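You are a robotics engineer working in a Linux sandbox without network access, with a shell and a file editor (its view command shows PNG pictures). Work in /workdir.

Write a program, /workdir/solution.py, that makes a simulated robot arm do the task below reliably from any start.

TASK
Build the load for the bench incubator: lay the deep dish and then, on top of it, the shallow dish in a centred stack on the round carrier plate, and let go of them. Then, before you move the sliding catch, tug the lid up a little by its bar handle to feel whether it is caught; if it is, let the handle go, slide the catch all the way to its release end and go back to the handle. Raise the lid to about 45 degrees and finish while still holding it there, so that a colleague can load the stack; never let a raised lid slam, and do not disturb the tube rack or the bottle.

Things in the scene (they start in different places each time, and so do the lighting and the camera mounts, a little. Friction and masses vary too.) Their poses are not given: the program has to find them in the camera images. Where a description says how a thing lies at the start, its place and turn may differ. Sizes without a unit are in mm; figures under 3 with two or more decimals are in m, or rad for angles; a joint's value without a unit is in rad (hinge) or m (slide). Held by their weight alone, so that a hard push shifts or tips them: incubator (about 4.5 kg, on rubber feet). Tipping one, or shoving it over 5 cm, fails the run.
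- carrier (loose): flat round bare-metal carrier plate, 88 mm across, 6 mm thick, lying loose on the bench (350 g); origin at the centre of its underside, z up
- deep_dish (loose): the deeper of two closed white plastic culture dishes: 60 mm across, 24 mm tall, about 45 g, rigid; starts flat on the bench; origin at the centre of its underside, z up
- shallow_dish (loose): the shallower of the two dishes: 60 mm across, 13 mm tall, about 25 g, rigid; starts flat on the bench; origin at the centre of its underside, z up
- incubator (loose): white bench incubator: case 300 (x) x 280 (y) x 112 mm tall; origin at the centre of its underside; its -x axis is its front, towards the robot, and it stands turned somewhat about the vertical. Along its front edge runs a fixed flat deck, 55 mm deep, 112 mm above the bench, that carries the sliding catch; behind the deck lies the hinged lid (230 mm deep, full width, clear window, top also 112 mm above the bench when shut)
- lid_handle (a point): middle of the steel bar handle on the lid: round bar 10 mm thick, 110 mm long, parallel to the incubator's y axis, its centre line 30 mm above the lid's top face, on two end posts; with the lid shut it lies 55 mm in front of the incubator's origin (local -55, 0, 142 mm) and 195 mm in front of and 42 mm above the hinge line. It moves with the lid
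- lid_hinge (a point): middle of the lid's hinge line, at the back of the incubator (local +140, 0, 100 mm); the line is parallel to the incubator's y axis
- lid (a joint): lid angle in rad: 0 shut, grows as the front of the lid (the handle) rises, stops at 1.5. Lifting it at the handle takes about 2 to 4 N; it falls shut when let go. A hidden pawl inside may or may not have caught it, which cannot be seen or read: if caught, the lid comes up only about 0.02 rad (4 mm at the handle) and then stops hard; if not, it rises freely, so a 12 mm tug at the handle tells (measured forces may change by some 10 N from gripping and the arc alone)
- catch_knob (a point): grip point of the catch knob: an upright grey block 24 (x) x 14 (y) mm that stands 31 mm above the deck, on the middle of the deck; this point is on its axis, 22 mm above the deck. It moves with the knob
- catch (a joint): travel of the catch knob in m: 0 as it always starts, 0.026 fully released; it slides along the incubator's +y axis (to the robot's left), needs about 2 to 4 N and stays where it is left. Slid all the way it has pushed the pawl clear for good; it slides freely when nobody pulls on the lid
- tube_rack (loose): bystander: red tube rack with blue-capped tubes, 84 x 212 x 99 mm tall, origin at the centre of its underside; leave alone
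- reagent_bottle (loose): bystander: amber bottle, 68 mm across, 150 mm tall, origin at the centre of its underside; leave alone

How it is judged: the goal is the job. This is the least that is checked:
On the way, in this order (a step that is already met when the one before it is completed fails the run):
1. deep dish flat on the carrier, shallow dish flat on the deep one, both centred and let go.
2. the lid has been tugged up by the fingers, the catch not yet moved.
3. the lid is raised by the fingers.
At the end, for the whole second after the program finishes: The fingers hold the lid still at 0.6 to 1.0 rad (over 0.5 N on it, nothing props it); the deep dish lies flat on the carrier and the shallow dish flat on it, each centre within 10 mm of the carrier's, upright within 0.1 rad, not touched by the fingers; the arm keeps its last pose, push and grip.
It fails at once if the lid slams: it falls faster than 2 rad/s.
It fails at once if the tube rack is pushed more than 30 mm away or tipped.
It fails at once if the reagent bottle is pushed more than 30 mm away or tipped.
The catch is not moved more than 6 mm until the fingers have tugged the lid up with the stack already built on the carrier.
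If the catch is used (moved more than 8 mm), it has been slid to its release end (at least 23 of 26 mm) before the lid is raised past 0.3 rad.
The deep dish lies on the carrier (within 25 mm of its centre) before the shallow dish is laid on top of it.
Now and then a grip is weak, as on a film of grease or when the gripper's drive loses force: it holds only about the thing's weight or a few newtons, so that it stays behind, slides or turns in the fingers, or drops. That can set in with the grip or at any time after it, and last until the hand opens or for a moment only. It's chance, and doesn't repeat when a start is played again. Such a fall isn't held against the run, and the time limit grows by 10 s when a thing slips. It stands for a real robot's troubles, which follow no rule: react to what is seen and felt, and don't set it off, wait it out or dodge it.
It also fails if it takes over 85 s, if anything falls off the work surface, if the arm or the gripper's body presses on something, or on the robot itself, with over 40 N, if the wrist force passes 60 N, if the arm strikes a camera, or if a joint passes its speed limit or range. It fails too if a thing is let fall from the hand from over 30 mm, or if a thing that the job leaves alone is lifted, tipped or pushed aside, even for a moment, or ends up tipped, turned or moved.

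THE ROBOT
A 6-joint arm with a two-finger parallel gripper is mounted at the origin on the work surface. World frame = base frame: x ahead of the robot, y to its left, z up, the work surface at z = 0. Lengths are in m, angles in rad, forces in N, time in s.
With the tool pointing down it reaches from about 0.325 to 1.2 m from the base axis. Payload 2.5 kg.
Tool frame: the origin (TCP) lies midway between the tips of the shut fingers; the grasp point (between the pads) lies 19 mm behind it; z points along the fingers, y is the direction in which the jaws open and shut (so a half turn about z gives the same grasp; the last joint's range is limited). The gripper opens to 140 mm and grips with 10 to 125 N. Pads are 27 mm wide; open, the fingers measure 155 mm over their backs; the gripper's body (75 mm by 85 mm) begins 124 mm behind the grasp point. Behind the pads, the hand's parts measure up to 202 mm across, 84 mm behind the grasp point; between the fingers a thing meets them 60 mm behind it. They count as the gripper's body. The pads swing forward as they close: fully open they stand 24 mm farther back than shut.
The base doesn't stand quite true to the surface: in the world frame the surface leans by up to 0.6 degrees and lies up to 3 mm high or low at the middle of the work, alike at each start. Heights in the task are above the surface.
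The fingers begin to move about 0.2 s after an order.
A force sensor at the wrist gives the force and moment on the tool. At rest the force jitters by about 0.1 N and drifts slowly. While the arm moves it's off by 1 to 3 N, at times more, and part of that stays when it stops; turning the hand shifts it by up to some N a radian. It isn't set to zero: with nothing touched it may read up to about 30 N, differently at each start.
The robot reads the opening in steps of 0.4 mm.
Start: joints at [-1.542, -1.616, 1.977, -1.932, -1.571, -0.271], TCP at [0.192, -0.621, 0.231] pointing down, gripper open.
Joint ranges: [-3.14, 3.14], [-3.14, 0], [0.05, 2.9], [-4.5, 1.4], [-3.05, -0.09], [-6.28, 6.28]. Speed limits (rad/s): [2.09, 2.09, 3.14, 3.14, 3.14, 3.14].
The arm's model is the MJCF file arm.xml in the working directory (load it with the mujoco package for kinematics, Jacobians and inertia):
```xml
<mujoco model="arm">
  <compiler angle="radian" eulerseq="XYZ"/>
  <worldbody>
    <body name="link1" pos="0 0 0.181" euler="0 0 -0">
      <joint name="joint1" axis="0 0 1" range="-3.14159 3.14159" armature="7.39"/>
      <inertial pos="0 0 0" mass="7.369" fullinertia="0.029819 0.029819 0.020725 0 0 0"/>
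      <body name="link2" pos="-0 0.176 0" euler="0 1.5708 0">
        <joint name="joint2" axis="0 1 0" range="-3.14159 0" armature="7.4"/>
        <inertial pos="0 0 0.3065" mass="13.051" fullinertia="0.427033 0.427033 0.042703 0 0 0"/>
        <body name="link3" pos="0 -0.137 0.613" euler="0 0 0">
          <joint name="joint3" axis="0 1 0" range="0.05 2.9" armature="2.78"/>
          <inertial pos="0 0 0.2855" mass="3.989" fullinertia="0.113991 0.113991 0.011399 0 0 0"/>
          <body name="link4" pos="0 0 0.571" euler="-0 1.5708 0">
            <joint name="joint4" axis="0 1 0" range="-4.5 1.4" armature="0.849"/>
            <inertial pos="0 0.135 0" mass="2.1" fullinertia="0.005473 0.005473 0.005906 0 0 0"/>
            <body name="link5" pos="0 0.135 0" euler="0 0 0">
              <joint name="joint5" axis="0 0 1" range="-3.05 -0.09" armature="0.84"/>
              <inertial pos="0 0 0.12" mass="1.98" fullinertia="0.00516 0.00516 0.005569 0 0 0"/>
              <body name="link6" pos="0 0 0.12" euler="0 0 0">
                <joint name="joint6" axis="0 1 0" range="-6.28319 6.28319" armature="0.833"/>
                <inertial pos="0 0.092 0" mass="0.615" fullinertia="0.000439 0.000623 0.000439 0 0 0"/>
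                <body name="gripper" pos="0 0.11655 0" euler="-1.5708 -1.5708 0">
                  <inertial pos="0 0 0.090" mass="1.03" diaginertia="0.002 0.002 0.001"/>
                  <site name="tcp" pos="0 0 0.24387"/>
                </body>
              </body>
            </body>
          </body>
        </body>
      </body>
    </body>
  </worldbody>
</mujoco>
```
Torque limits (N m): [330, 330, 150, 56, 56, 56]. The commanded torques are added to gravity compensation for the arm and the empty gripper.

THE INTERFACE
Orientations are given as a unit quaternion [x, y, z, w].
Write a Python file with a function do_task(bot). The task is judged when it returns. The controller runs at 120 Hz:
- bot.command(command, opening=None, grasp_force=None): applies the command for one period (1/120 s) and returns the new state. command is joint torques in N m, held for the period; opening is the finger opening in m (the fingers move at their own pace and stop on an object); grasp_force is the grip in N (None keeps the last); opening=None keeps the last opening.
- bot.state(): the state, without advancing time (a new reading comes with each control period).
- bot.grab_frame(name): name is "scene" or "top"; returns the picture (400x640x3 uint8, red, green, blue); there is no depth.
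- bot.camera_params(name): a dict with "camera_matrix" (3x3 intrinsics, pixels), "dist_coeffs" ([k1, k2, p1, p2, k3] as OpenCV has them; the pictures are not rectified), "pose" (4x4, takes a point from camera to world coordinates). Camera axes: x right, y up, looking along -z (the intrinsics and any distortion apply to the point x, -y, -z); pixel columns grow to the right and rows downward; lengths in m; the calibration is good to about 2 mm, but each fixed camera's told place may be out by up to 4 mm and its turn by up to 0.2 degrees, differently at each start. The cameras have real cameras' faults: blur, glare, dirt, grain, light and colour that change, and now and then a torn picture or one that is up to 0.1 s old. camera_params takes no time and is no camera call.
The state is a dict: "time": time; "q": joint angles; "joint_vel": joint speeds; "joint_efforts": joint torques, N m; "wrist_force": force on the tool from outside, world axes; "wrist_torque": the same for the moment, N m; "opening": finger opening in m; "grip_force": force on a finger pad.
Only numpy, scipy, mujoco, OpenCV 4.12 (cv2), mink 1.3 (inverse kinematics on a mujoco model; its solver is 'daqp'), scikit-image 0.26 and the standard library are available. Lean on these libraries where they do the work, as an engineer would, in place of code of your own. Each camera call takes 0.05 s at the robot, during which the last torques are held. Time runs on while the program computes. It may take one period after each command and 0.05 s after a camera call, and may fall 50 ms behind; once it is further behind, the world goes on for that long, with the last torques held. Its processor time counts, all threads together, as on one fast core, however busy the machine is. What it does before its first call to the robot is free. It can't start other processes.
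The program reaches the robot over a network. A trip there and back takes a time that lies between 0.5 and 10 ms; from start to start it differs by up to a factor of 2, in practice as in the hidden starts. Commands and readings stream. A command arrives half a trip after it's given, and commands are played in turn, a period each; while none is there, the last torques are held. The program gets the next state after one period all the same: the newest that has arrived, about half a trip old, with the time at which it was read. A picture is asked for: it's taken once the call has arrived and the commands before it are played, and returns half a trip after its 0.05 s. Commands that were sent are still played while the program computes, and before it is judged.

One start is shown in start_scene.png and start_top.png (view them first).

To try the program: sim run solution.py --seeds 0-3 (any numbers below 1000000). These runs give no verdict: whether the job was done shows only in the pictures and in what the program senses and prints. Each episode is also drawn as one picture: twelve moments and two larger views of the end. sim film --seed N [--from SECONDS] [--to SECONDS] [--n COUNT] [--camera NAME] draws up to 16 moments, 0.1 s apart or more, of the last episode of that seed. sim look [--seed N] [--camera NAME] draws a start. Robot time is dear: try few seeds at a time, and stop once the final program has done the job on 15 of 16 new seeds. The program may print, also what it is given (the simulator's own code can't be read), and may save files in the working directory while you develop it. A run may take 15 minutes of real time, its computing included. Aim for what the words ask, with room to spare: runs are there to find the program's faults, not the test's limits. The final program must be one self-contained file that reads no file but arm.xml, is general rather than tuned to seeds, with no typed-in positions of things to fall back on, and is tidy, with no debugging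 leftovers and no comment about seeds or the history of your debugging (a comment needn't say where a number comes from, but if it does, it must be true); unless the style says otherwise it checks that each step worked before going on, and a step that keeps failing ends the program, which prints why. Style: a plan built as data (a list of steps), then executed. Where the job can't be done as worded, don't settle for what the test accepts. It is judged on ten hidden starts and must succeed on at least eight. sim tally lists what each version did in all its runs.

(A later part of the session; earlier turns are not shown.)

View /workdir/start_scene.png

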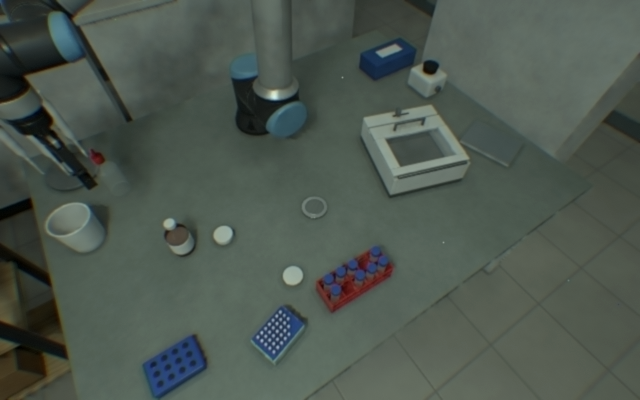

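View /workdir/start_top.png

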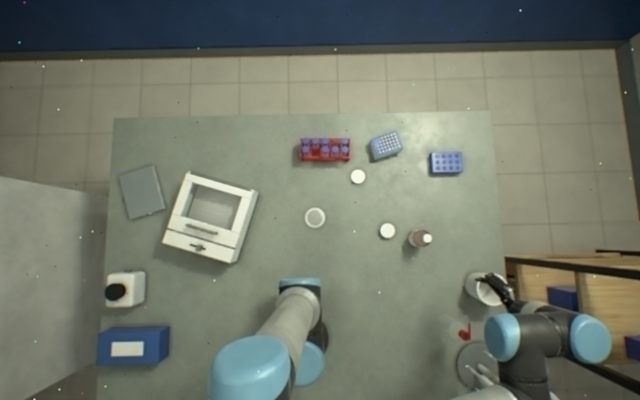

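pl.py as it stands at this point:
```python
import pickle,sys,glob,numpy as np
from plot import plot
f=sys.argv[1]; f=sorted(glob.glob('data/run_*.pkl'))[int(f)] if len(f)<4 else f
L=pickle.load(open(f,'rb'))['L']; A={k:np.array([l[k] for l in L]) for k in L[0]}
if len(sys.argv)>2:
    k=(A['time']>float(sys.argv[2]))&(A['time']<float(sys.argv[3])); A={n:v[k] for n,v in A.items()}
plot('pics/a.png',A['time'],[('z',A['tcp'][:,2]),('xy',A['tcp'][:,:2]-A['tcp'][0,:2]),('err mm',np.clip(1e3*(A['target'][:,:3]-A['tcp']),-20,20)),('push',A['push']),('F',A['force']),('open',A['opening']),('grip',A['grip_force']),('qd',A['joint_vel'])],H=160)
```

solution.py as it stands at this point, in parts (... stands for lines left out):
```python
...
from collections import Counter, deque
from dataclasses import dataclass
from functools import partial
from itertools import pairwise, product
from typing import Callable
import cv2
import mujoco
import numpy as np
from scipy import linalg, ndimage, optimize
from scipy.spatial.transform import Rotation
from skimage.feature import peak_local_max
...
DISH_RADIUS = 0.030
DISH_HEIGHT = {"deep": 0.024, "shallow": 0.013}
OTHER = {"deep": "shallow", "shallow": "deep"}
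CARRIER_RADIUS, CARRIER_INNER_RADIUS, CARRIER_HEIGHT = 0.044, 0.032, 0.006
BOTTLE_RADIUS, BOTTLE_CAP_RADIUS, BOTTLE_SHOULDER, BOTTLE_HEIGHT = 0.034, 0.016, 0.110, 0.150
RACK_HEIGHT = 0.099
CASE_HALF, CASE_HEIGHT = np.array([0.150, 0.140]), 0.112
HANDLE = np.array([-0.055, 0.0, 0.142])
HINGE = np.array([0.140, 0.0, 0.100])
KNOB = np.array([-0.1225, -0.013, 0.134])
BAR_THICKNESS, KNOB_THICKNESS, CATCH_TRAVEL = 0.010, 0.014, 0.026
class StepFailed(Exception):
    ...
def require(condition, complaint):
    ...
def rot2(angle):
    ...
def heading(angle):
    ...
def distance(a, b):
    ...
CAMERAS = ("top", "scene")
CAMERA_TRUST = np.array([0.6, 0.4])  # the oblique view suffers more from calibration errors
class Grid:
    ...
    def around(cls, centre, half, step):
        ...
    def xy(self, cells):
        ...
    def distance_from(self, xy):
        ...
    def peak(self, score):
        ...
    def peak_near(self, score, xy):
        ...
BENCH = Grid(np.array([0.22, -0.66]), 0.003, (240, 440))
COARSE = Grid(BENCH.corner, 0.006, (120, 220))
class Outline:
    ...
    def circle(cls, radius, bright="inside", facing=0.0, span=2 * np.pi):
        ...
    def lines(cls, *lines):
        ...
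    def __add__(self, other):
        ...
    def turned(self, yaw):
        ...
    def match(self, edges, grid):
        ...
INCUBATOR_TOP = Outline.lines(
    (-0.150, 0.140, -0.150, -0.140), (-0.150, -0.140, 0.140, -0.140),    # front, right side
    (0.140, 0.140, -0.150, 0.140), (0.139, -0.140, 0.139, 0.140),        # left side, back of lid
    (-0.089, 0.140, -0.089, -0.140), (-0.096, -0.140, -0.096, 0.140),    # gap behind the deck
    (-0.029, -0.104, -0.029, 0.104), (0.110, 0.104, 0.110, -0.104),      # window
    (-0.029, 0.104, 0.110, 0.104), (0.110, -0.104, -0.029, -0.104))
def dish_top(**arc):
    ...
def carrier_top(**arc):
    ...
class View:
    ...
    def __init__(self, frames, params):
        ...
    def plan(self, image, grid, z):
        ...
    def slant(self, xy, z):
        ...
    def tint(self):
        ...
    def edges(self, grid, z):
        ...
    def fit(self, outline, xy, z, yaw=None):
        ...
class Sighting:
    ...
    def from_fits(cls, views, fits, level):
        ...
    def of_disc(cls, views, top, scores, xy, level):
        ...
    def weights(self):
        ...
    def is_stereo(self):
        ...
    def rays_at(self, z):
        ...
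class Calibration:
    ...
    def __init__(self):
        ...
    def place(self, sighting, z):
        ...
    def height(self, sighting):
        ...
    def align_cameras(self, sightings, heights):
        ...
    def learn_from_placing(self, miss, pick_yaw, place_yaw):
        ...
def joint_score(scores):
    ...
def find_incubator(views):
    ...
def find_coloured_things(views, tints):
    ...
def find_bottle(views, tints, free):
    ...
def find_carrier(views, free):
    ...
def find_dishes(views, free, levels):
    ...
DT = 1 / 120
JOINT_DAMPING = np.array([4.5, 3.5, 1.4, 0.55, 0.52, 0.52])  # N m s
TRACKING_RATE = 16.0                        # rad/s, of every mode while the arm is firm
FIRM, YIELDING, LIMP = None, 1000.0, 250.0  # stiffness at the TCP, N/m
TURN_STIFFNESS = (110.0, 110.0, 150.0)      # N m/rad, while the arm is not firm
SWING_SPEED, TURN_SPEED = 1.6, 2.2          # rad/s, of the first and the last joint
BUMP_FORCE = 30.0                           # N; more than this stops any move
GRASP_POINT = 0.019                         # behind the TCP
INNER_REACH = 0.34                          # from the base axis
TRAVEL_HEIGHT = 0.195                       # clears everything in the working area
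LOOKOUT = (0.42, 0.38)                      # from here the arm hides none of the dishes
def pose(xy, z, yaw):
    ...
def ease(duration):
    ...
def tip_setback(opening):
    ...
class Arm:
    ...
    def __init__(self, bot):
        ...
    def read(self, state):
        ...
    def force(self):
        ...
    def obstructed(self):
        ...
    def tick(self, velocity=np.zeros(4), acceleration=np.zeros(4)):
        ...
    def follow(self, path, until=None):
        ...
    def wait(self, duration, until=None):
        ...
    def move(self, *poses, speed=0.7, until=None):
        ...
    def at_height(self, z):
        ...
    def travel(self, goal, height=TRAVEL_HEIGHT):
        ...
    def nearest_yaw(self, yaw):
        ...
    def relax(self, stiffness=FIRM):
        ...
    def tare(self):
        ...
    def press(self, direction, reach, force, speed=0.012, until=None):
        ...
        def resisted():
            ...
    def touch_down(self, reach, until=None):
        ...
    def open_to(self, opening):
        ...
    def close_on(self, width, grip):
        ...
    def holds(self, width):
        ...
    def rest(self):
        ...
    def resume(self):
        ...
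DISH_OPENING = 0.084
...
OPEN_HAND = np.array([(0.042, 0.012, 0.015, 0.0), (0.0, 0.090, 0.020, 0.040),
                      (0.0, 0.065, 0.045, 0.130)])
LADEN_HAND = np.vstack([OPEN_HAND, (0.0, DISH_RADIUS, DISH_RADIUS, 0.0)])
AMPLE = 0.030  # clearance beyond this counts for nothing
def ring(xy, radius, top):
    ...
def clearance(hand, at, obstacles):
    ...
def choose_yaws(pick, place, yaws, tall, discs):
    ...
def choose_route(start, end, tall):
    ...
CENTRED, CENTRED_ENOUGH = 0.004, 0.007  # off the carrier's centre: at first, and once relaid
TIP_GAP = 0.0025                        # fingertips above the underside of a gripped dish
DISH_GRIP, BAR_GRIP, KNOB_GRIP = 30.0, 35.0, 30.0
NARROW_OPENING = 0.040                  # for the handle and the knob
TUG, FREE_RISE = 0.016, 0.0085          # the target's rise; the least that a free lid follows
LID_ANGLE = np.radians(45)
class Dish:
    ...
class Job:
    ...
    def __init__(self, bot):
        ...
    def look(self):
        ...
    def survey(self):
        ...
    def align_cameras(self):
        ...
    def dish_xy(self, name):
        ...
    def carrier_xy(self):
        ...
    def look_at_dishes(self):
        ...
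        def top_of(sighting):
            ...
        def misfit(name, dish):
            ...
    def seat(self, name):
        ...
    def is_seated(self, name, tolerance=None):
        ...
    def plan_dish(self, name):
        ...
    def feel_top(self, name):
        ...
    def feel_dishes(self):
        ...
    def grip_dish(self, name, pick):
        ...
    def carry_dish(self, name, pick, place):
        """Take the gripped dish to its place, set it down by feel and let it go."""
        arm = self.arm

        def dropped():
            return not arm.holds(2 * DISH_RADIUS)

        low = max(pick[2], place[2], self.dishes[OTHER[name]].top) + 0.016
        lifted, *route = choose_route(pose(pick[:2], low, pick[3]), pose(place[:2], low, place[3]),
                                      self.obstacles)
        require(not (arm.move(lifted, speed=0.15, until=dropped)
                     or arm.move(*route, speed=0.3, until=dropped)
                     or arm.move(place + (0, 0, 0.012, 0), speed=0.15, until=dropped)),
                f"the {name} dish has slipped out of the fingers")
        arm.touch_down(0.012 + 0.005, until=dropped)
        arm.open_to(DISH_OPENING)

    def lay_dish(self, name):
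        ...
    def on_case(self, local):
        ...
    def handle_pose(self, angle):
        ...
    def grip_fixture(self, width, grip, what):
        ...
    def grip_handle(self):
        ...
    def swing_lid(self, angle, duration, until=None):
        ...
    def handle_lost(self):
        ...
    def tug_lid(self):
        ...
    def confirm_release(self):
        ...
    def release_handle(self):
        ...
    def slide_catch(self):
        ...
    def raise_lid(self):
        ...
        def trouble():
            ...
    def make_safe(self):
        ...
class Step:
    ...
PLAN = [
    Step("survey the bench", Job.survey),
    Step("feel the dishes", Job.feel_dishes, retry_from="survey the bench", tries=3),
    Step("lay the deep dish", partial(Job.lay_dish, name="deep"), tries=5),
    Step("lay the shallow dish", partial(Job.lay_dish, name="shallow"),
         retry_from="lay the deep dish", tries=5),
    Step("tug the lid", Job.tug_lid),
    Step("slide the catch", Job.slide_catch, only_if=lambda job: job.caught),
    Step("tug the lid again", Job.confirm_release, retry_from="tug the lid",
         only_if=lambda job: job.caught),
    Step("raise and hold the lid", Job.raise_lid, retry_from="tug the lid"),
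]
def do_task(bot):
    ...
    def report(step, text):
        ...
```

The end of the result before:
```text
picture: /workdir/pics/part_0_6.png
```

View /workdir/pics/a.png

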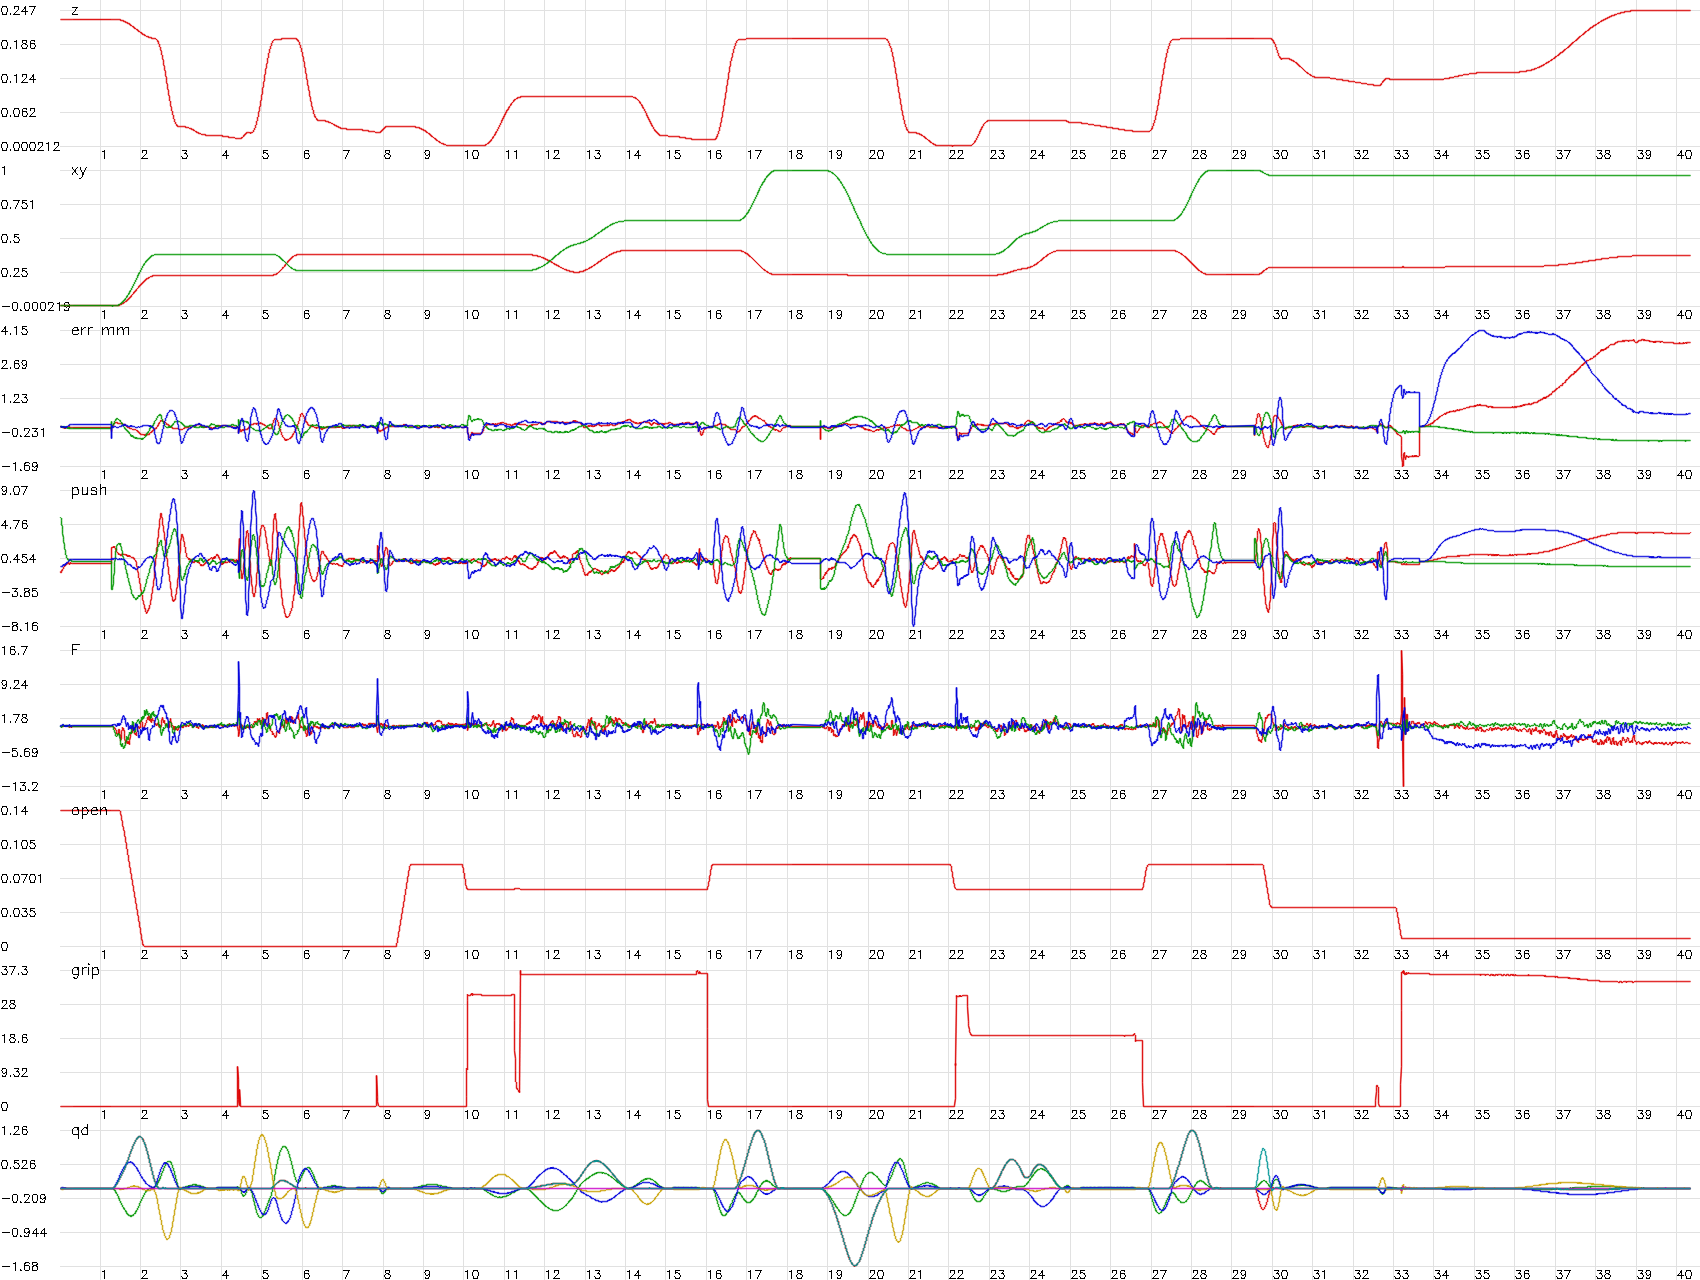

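```bash
cd /workdir; python - <<'E'
s=open('solution.py').read()
def rep(a,b,n=1):
    global s
    assert s.count(a)==n,(a,s.count(a))
    s=s.replace(a,b)
rep('''        require(not (arm.move(lifted''','''        sag = DISH_HEIGHT[name] - TIP_GAP  # the most that the dish can have slid down the pads
        require(not (arm.move(lifted''')
rep("place + (0, 0, 0.012, 0), speed=0.15","place + (0, 0, sag + 0.001, 0), speed=0.15")
rep("arm.touch_down(0.012 + 0.005, until=dropped)","arm.touch_down(sag + 0.006, until=dropped)")
open('solution.py','w').write(s)
E
cat > summ.py <<'E'
import pickle,sys,glob,numpy as np
from scipy import ndimage
for f in sorted(glob.glob('data/run_*.pkl'))[-int(sys.argv[1]):]:
    L=pickle.load(open(f,'rb'))['L']; A={k:np.array([l[k] for l in L]) for k in L[0]}
    g=A['grip_force']; lab,n=ndimage.label(ndimage.binary_closing((g>0.3)&(A['opening']>.004),iterations=10)); out=[]
    for k in range(1,n+1):
        i=np.where(lab==k)[0]
        if len(i)<25: continue
        j=i[8:-3]; w=j[g[j]<0.8*g[i].max()]
        out.append('%.1f-%.1f w%.0f'%(A['time'][i[0]],A['time'][i[-1]],1e3*np.median(A['opening'][i]))+(' WEAK@%.1f(%.2fs,min %.0f,max %.0f)'%(A['time'][w[0]],len(w)/120,g[j].min(),g[i].max()) if len(w) or g[i].max()<26 and len(w:=j) else ''))
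    print(f[-12:],'Fmax %.0f'%np.linalg.norm(A['force'],axis=1).max(),' | '.join(out))
E
cat solution.py logwrap.py > dev.py; sim run dev.py --seeds 7-10;  python summ.py 8
```

```text
seed 7: ran (54.78 s, 0.83 s of it while the program computed)
  peaks (forces smoothed over 0.04 s; joint_speed as a share of its limit): {'wrist_N': 13.49, 'joint_speed': 0.78}
  printed:
      1.2 s  survey the bench: done
      7.7 s  feel the dishes: done
     17.6 s  lay the deep dish: 1.3 mm off the carrier's centre
     28.6 s  lay the shallow dish: 1.5 mm off the carrier's centre
     35.3 s  tug the lid: caught: up 5.5 mm with 10.8 N
     42.8 s  slide the catch: end stop felt 27.3 mm from where the knob was seen
     48.8 s  tug the lid again: free: up 12.1 mm with 3.5 N
     53.3 s  raise and hold the lid: held at 44 degrees
    /workdir/data/run_1799214389842877913.pkl bench 1.3 case_shift [ 0.3  0.  -1.7] offset [[0.3, 1.2], [1.3, -0.9]]
seed 8: ran (56.54 s, 1.01 s of it while the program computed)
  peaks (forces smoothed over 0.04 s; joint_speed as a share of its limit): {'wrist_N': 11.14, 'joint_speed': 0.8}
  printed:
      1.2 s  survey the bench: done
      8.2 s  feel the dishes: done
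     18.3 s  lay the deep dish: failed, the deep dish is not seated; it lies 4.4 mm off the carrier's centre
     31.2 s  lay the deep dish: 0.5 mm off the carrier's centre
     41.4 s  lay the shallow dish: failed, the shallow dish is not seated; it lies 3.5 mm off the carrier's centre
     42.0 s  lay the deep dish: it lies in its place
     42.0 s  lay the shallow dish: failed, the fingers cannot get at the shallow dish
     43.6 s  lay the deep dish: it lies in its place
     43.6 s  lay the shallow dish: it lies in its place
     50.5 s  tug the lid: free: up 13.1 mm with 3.2 N
     55.0 s  raise and hold the lid: held at 44 degrees
    /workdir/data/run_1799214395627441213.pkl bench 1.1 case_shift [ 0.4  0.1 -1.6] offset [[-1.1, 2.2], [-7.2, 2.3]]
seed 9: ran (40.12 s, 0.81 s of it while the program computed)
  peaks (forces smoothed over 0.04 s; joint_speed as a share of its limit): {'wrist_N': 10.32, 'joint_speed': 0.8}
  printed:
      1.3 s  survey the bench: done
      8.0 s  feel the dishes: done
     17.9 s  lay the deep dish: 3.3 mm off the carrier's centre
     27.4 s  lay the shallow dish: 0.3 mm off the carrier's centre
     34.1 s  tug the lid: free: up 12.0 mm with 4.2 N
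     38.6 s  raise and hold the lid: held at 44 degrees
    /workdir/data/run_1799214367683153696.pkl bench 1.0 case_shift [ 0.7 -0.  -1.2] offset [[-5.2, 0.6], [0.4, -0.5]]
seed 10: ran (40.56 s, 0.83 s of it while the program computed)
  peaks (forces smoothed over 0.04 s; joint_speed as a share of its limit): {'wrist_N': 11.06, 'joint_speed': 0.74}
  printed:
      1.3 s  survey the bench: done
      8.1 s  feel the dishes: done
     17.8 s  lay the deep dish: 3.4 mm off the carrier's centre
     28.1 s  lay the shallow dish: 2.2 mm off the carrier's centre
     34.6 s  tug the lid: free: up 12.7 mm with 3.5 N
     39.1 s  raise and hold the lid: held at 44 degrees
    /workdir/data/run_1799214373463190828.pkl bench 1.1 case_shift [ 0.7 -0.  -1.3] offset [[-0.6, 0.3], [-4.5, -2.1]]
seed 7 drawn, picture: /workdir/pics/film_33_7.png
seed 8 drawn, picture: /workdir/pics/film_33_8.png
seed 9 drawn, picture: /workdir/pics/film_33_9.png
seed 10 drawn, picture: /workdir/pics/film_33_10.png
4 run
70422557.pkl Fmax 26 10.3-13.8 w58 | 20.4-24.2 w59 WEAK@20.7(3.48s,min 3,max 30) | 31.6-34.4 w8 | 38.2-40.8 w12 | 44.8-51.1 w8
31555456.pkl Fmax 23 9.7-13.5 w58 | 22.9-25.5 w58 | 32.2-36.3 w58 | 43.3-47.5 w8 | 50.8-53.3 w12 | 56.7-63.8 w8
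99560641.pkl Fmax 17 10.1-16.0 w58 WEAK@11.2(0.14s,min 4,max 37) | 22.1-26.8 w59 WEAK@22.5(4.31s,min 18,max 30) | 33.2-40.2 w8
36167230.pkl Fmax 24 10.5-13.6 w58 | 20.2-23.8 w58 | 30.9-38.0 w8
83153696.pkl Fmax 18 9.9-15.1 w58 | 21.2-24.6 w58 WEAK@22.9(0.17s,min 3,max 36) | 31.5-38.6 w8
63190828.pkl Fmax 15 10.0-14.8 w58 | 21.4-25.0 w59 WEAK@21.7(3.36s,min 10,max 30) | 32.0-39.0 w8
42877913.pkl Fmax 22 9.6-14.5 w58 | 21.3-25.6 w58 | 32.7-36.9 w8 | 40.2-42.7 w12 | 46.1-53.2 w8
27441213.pkl Fmax 24 10.1-15.2 w58 | 24.4-28.1 w60 WEAK@24.7(3.13s,min 6,max 30) | 34.6-38.3 w58 | 47.9-55.0 w8
```

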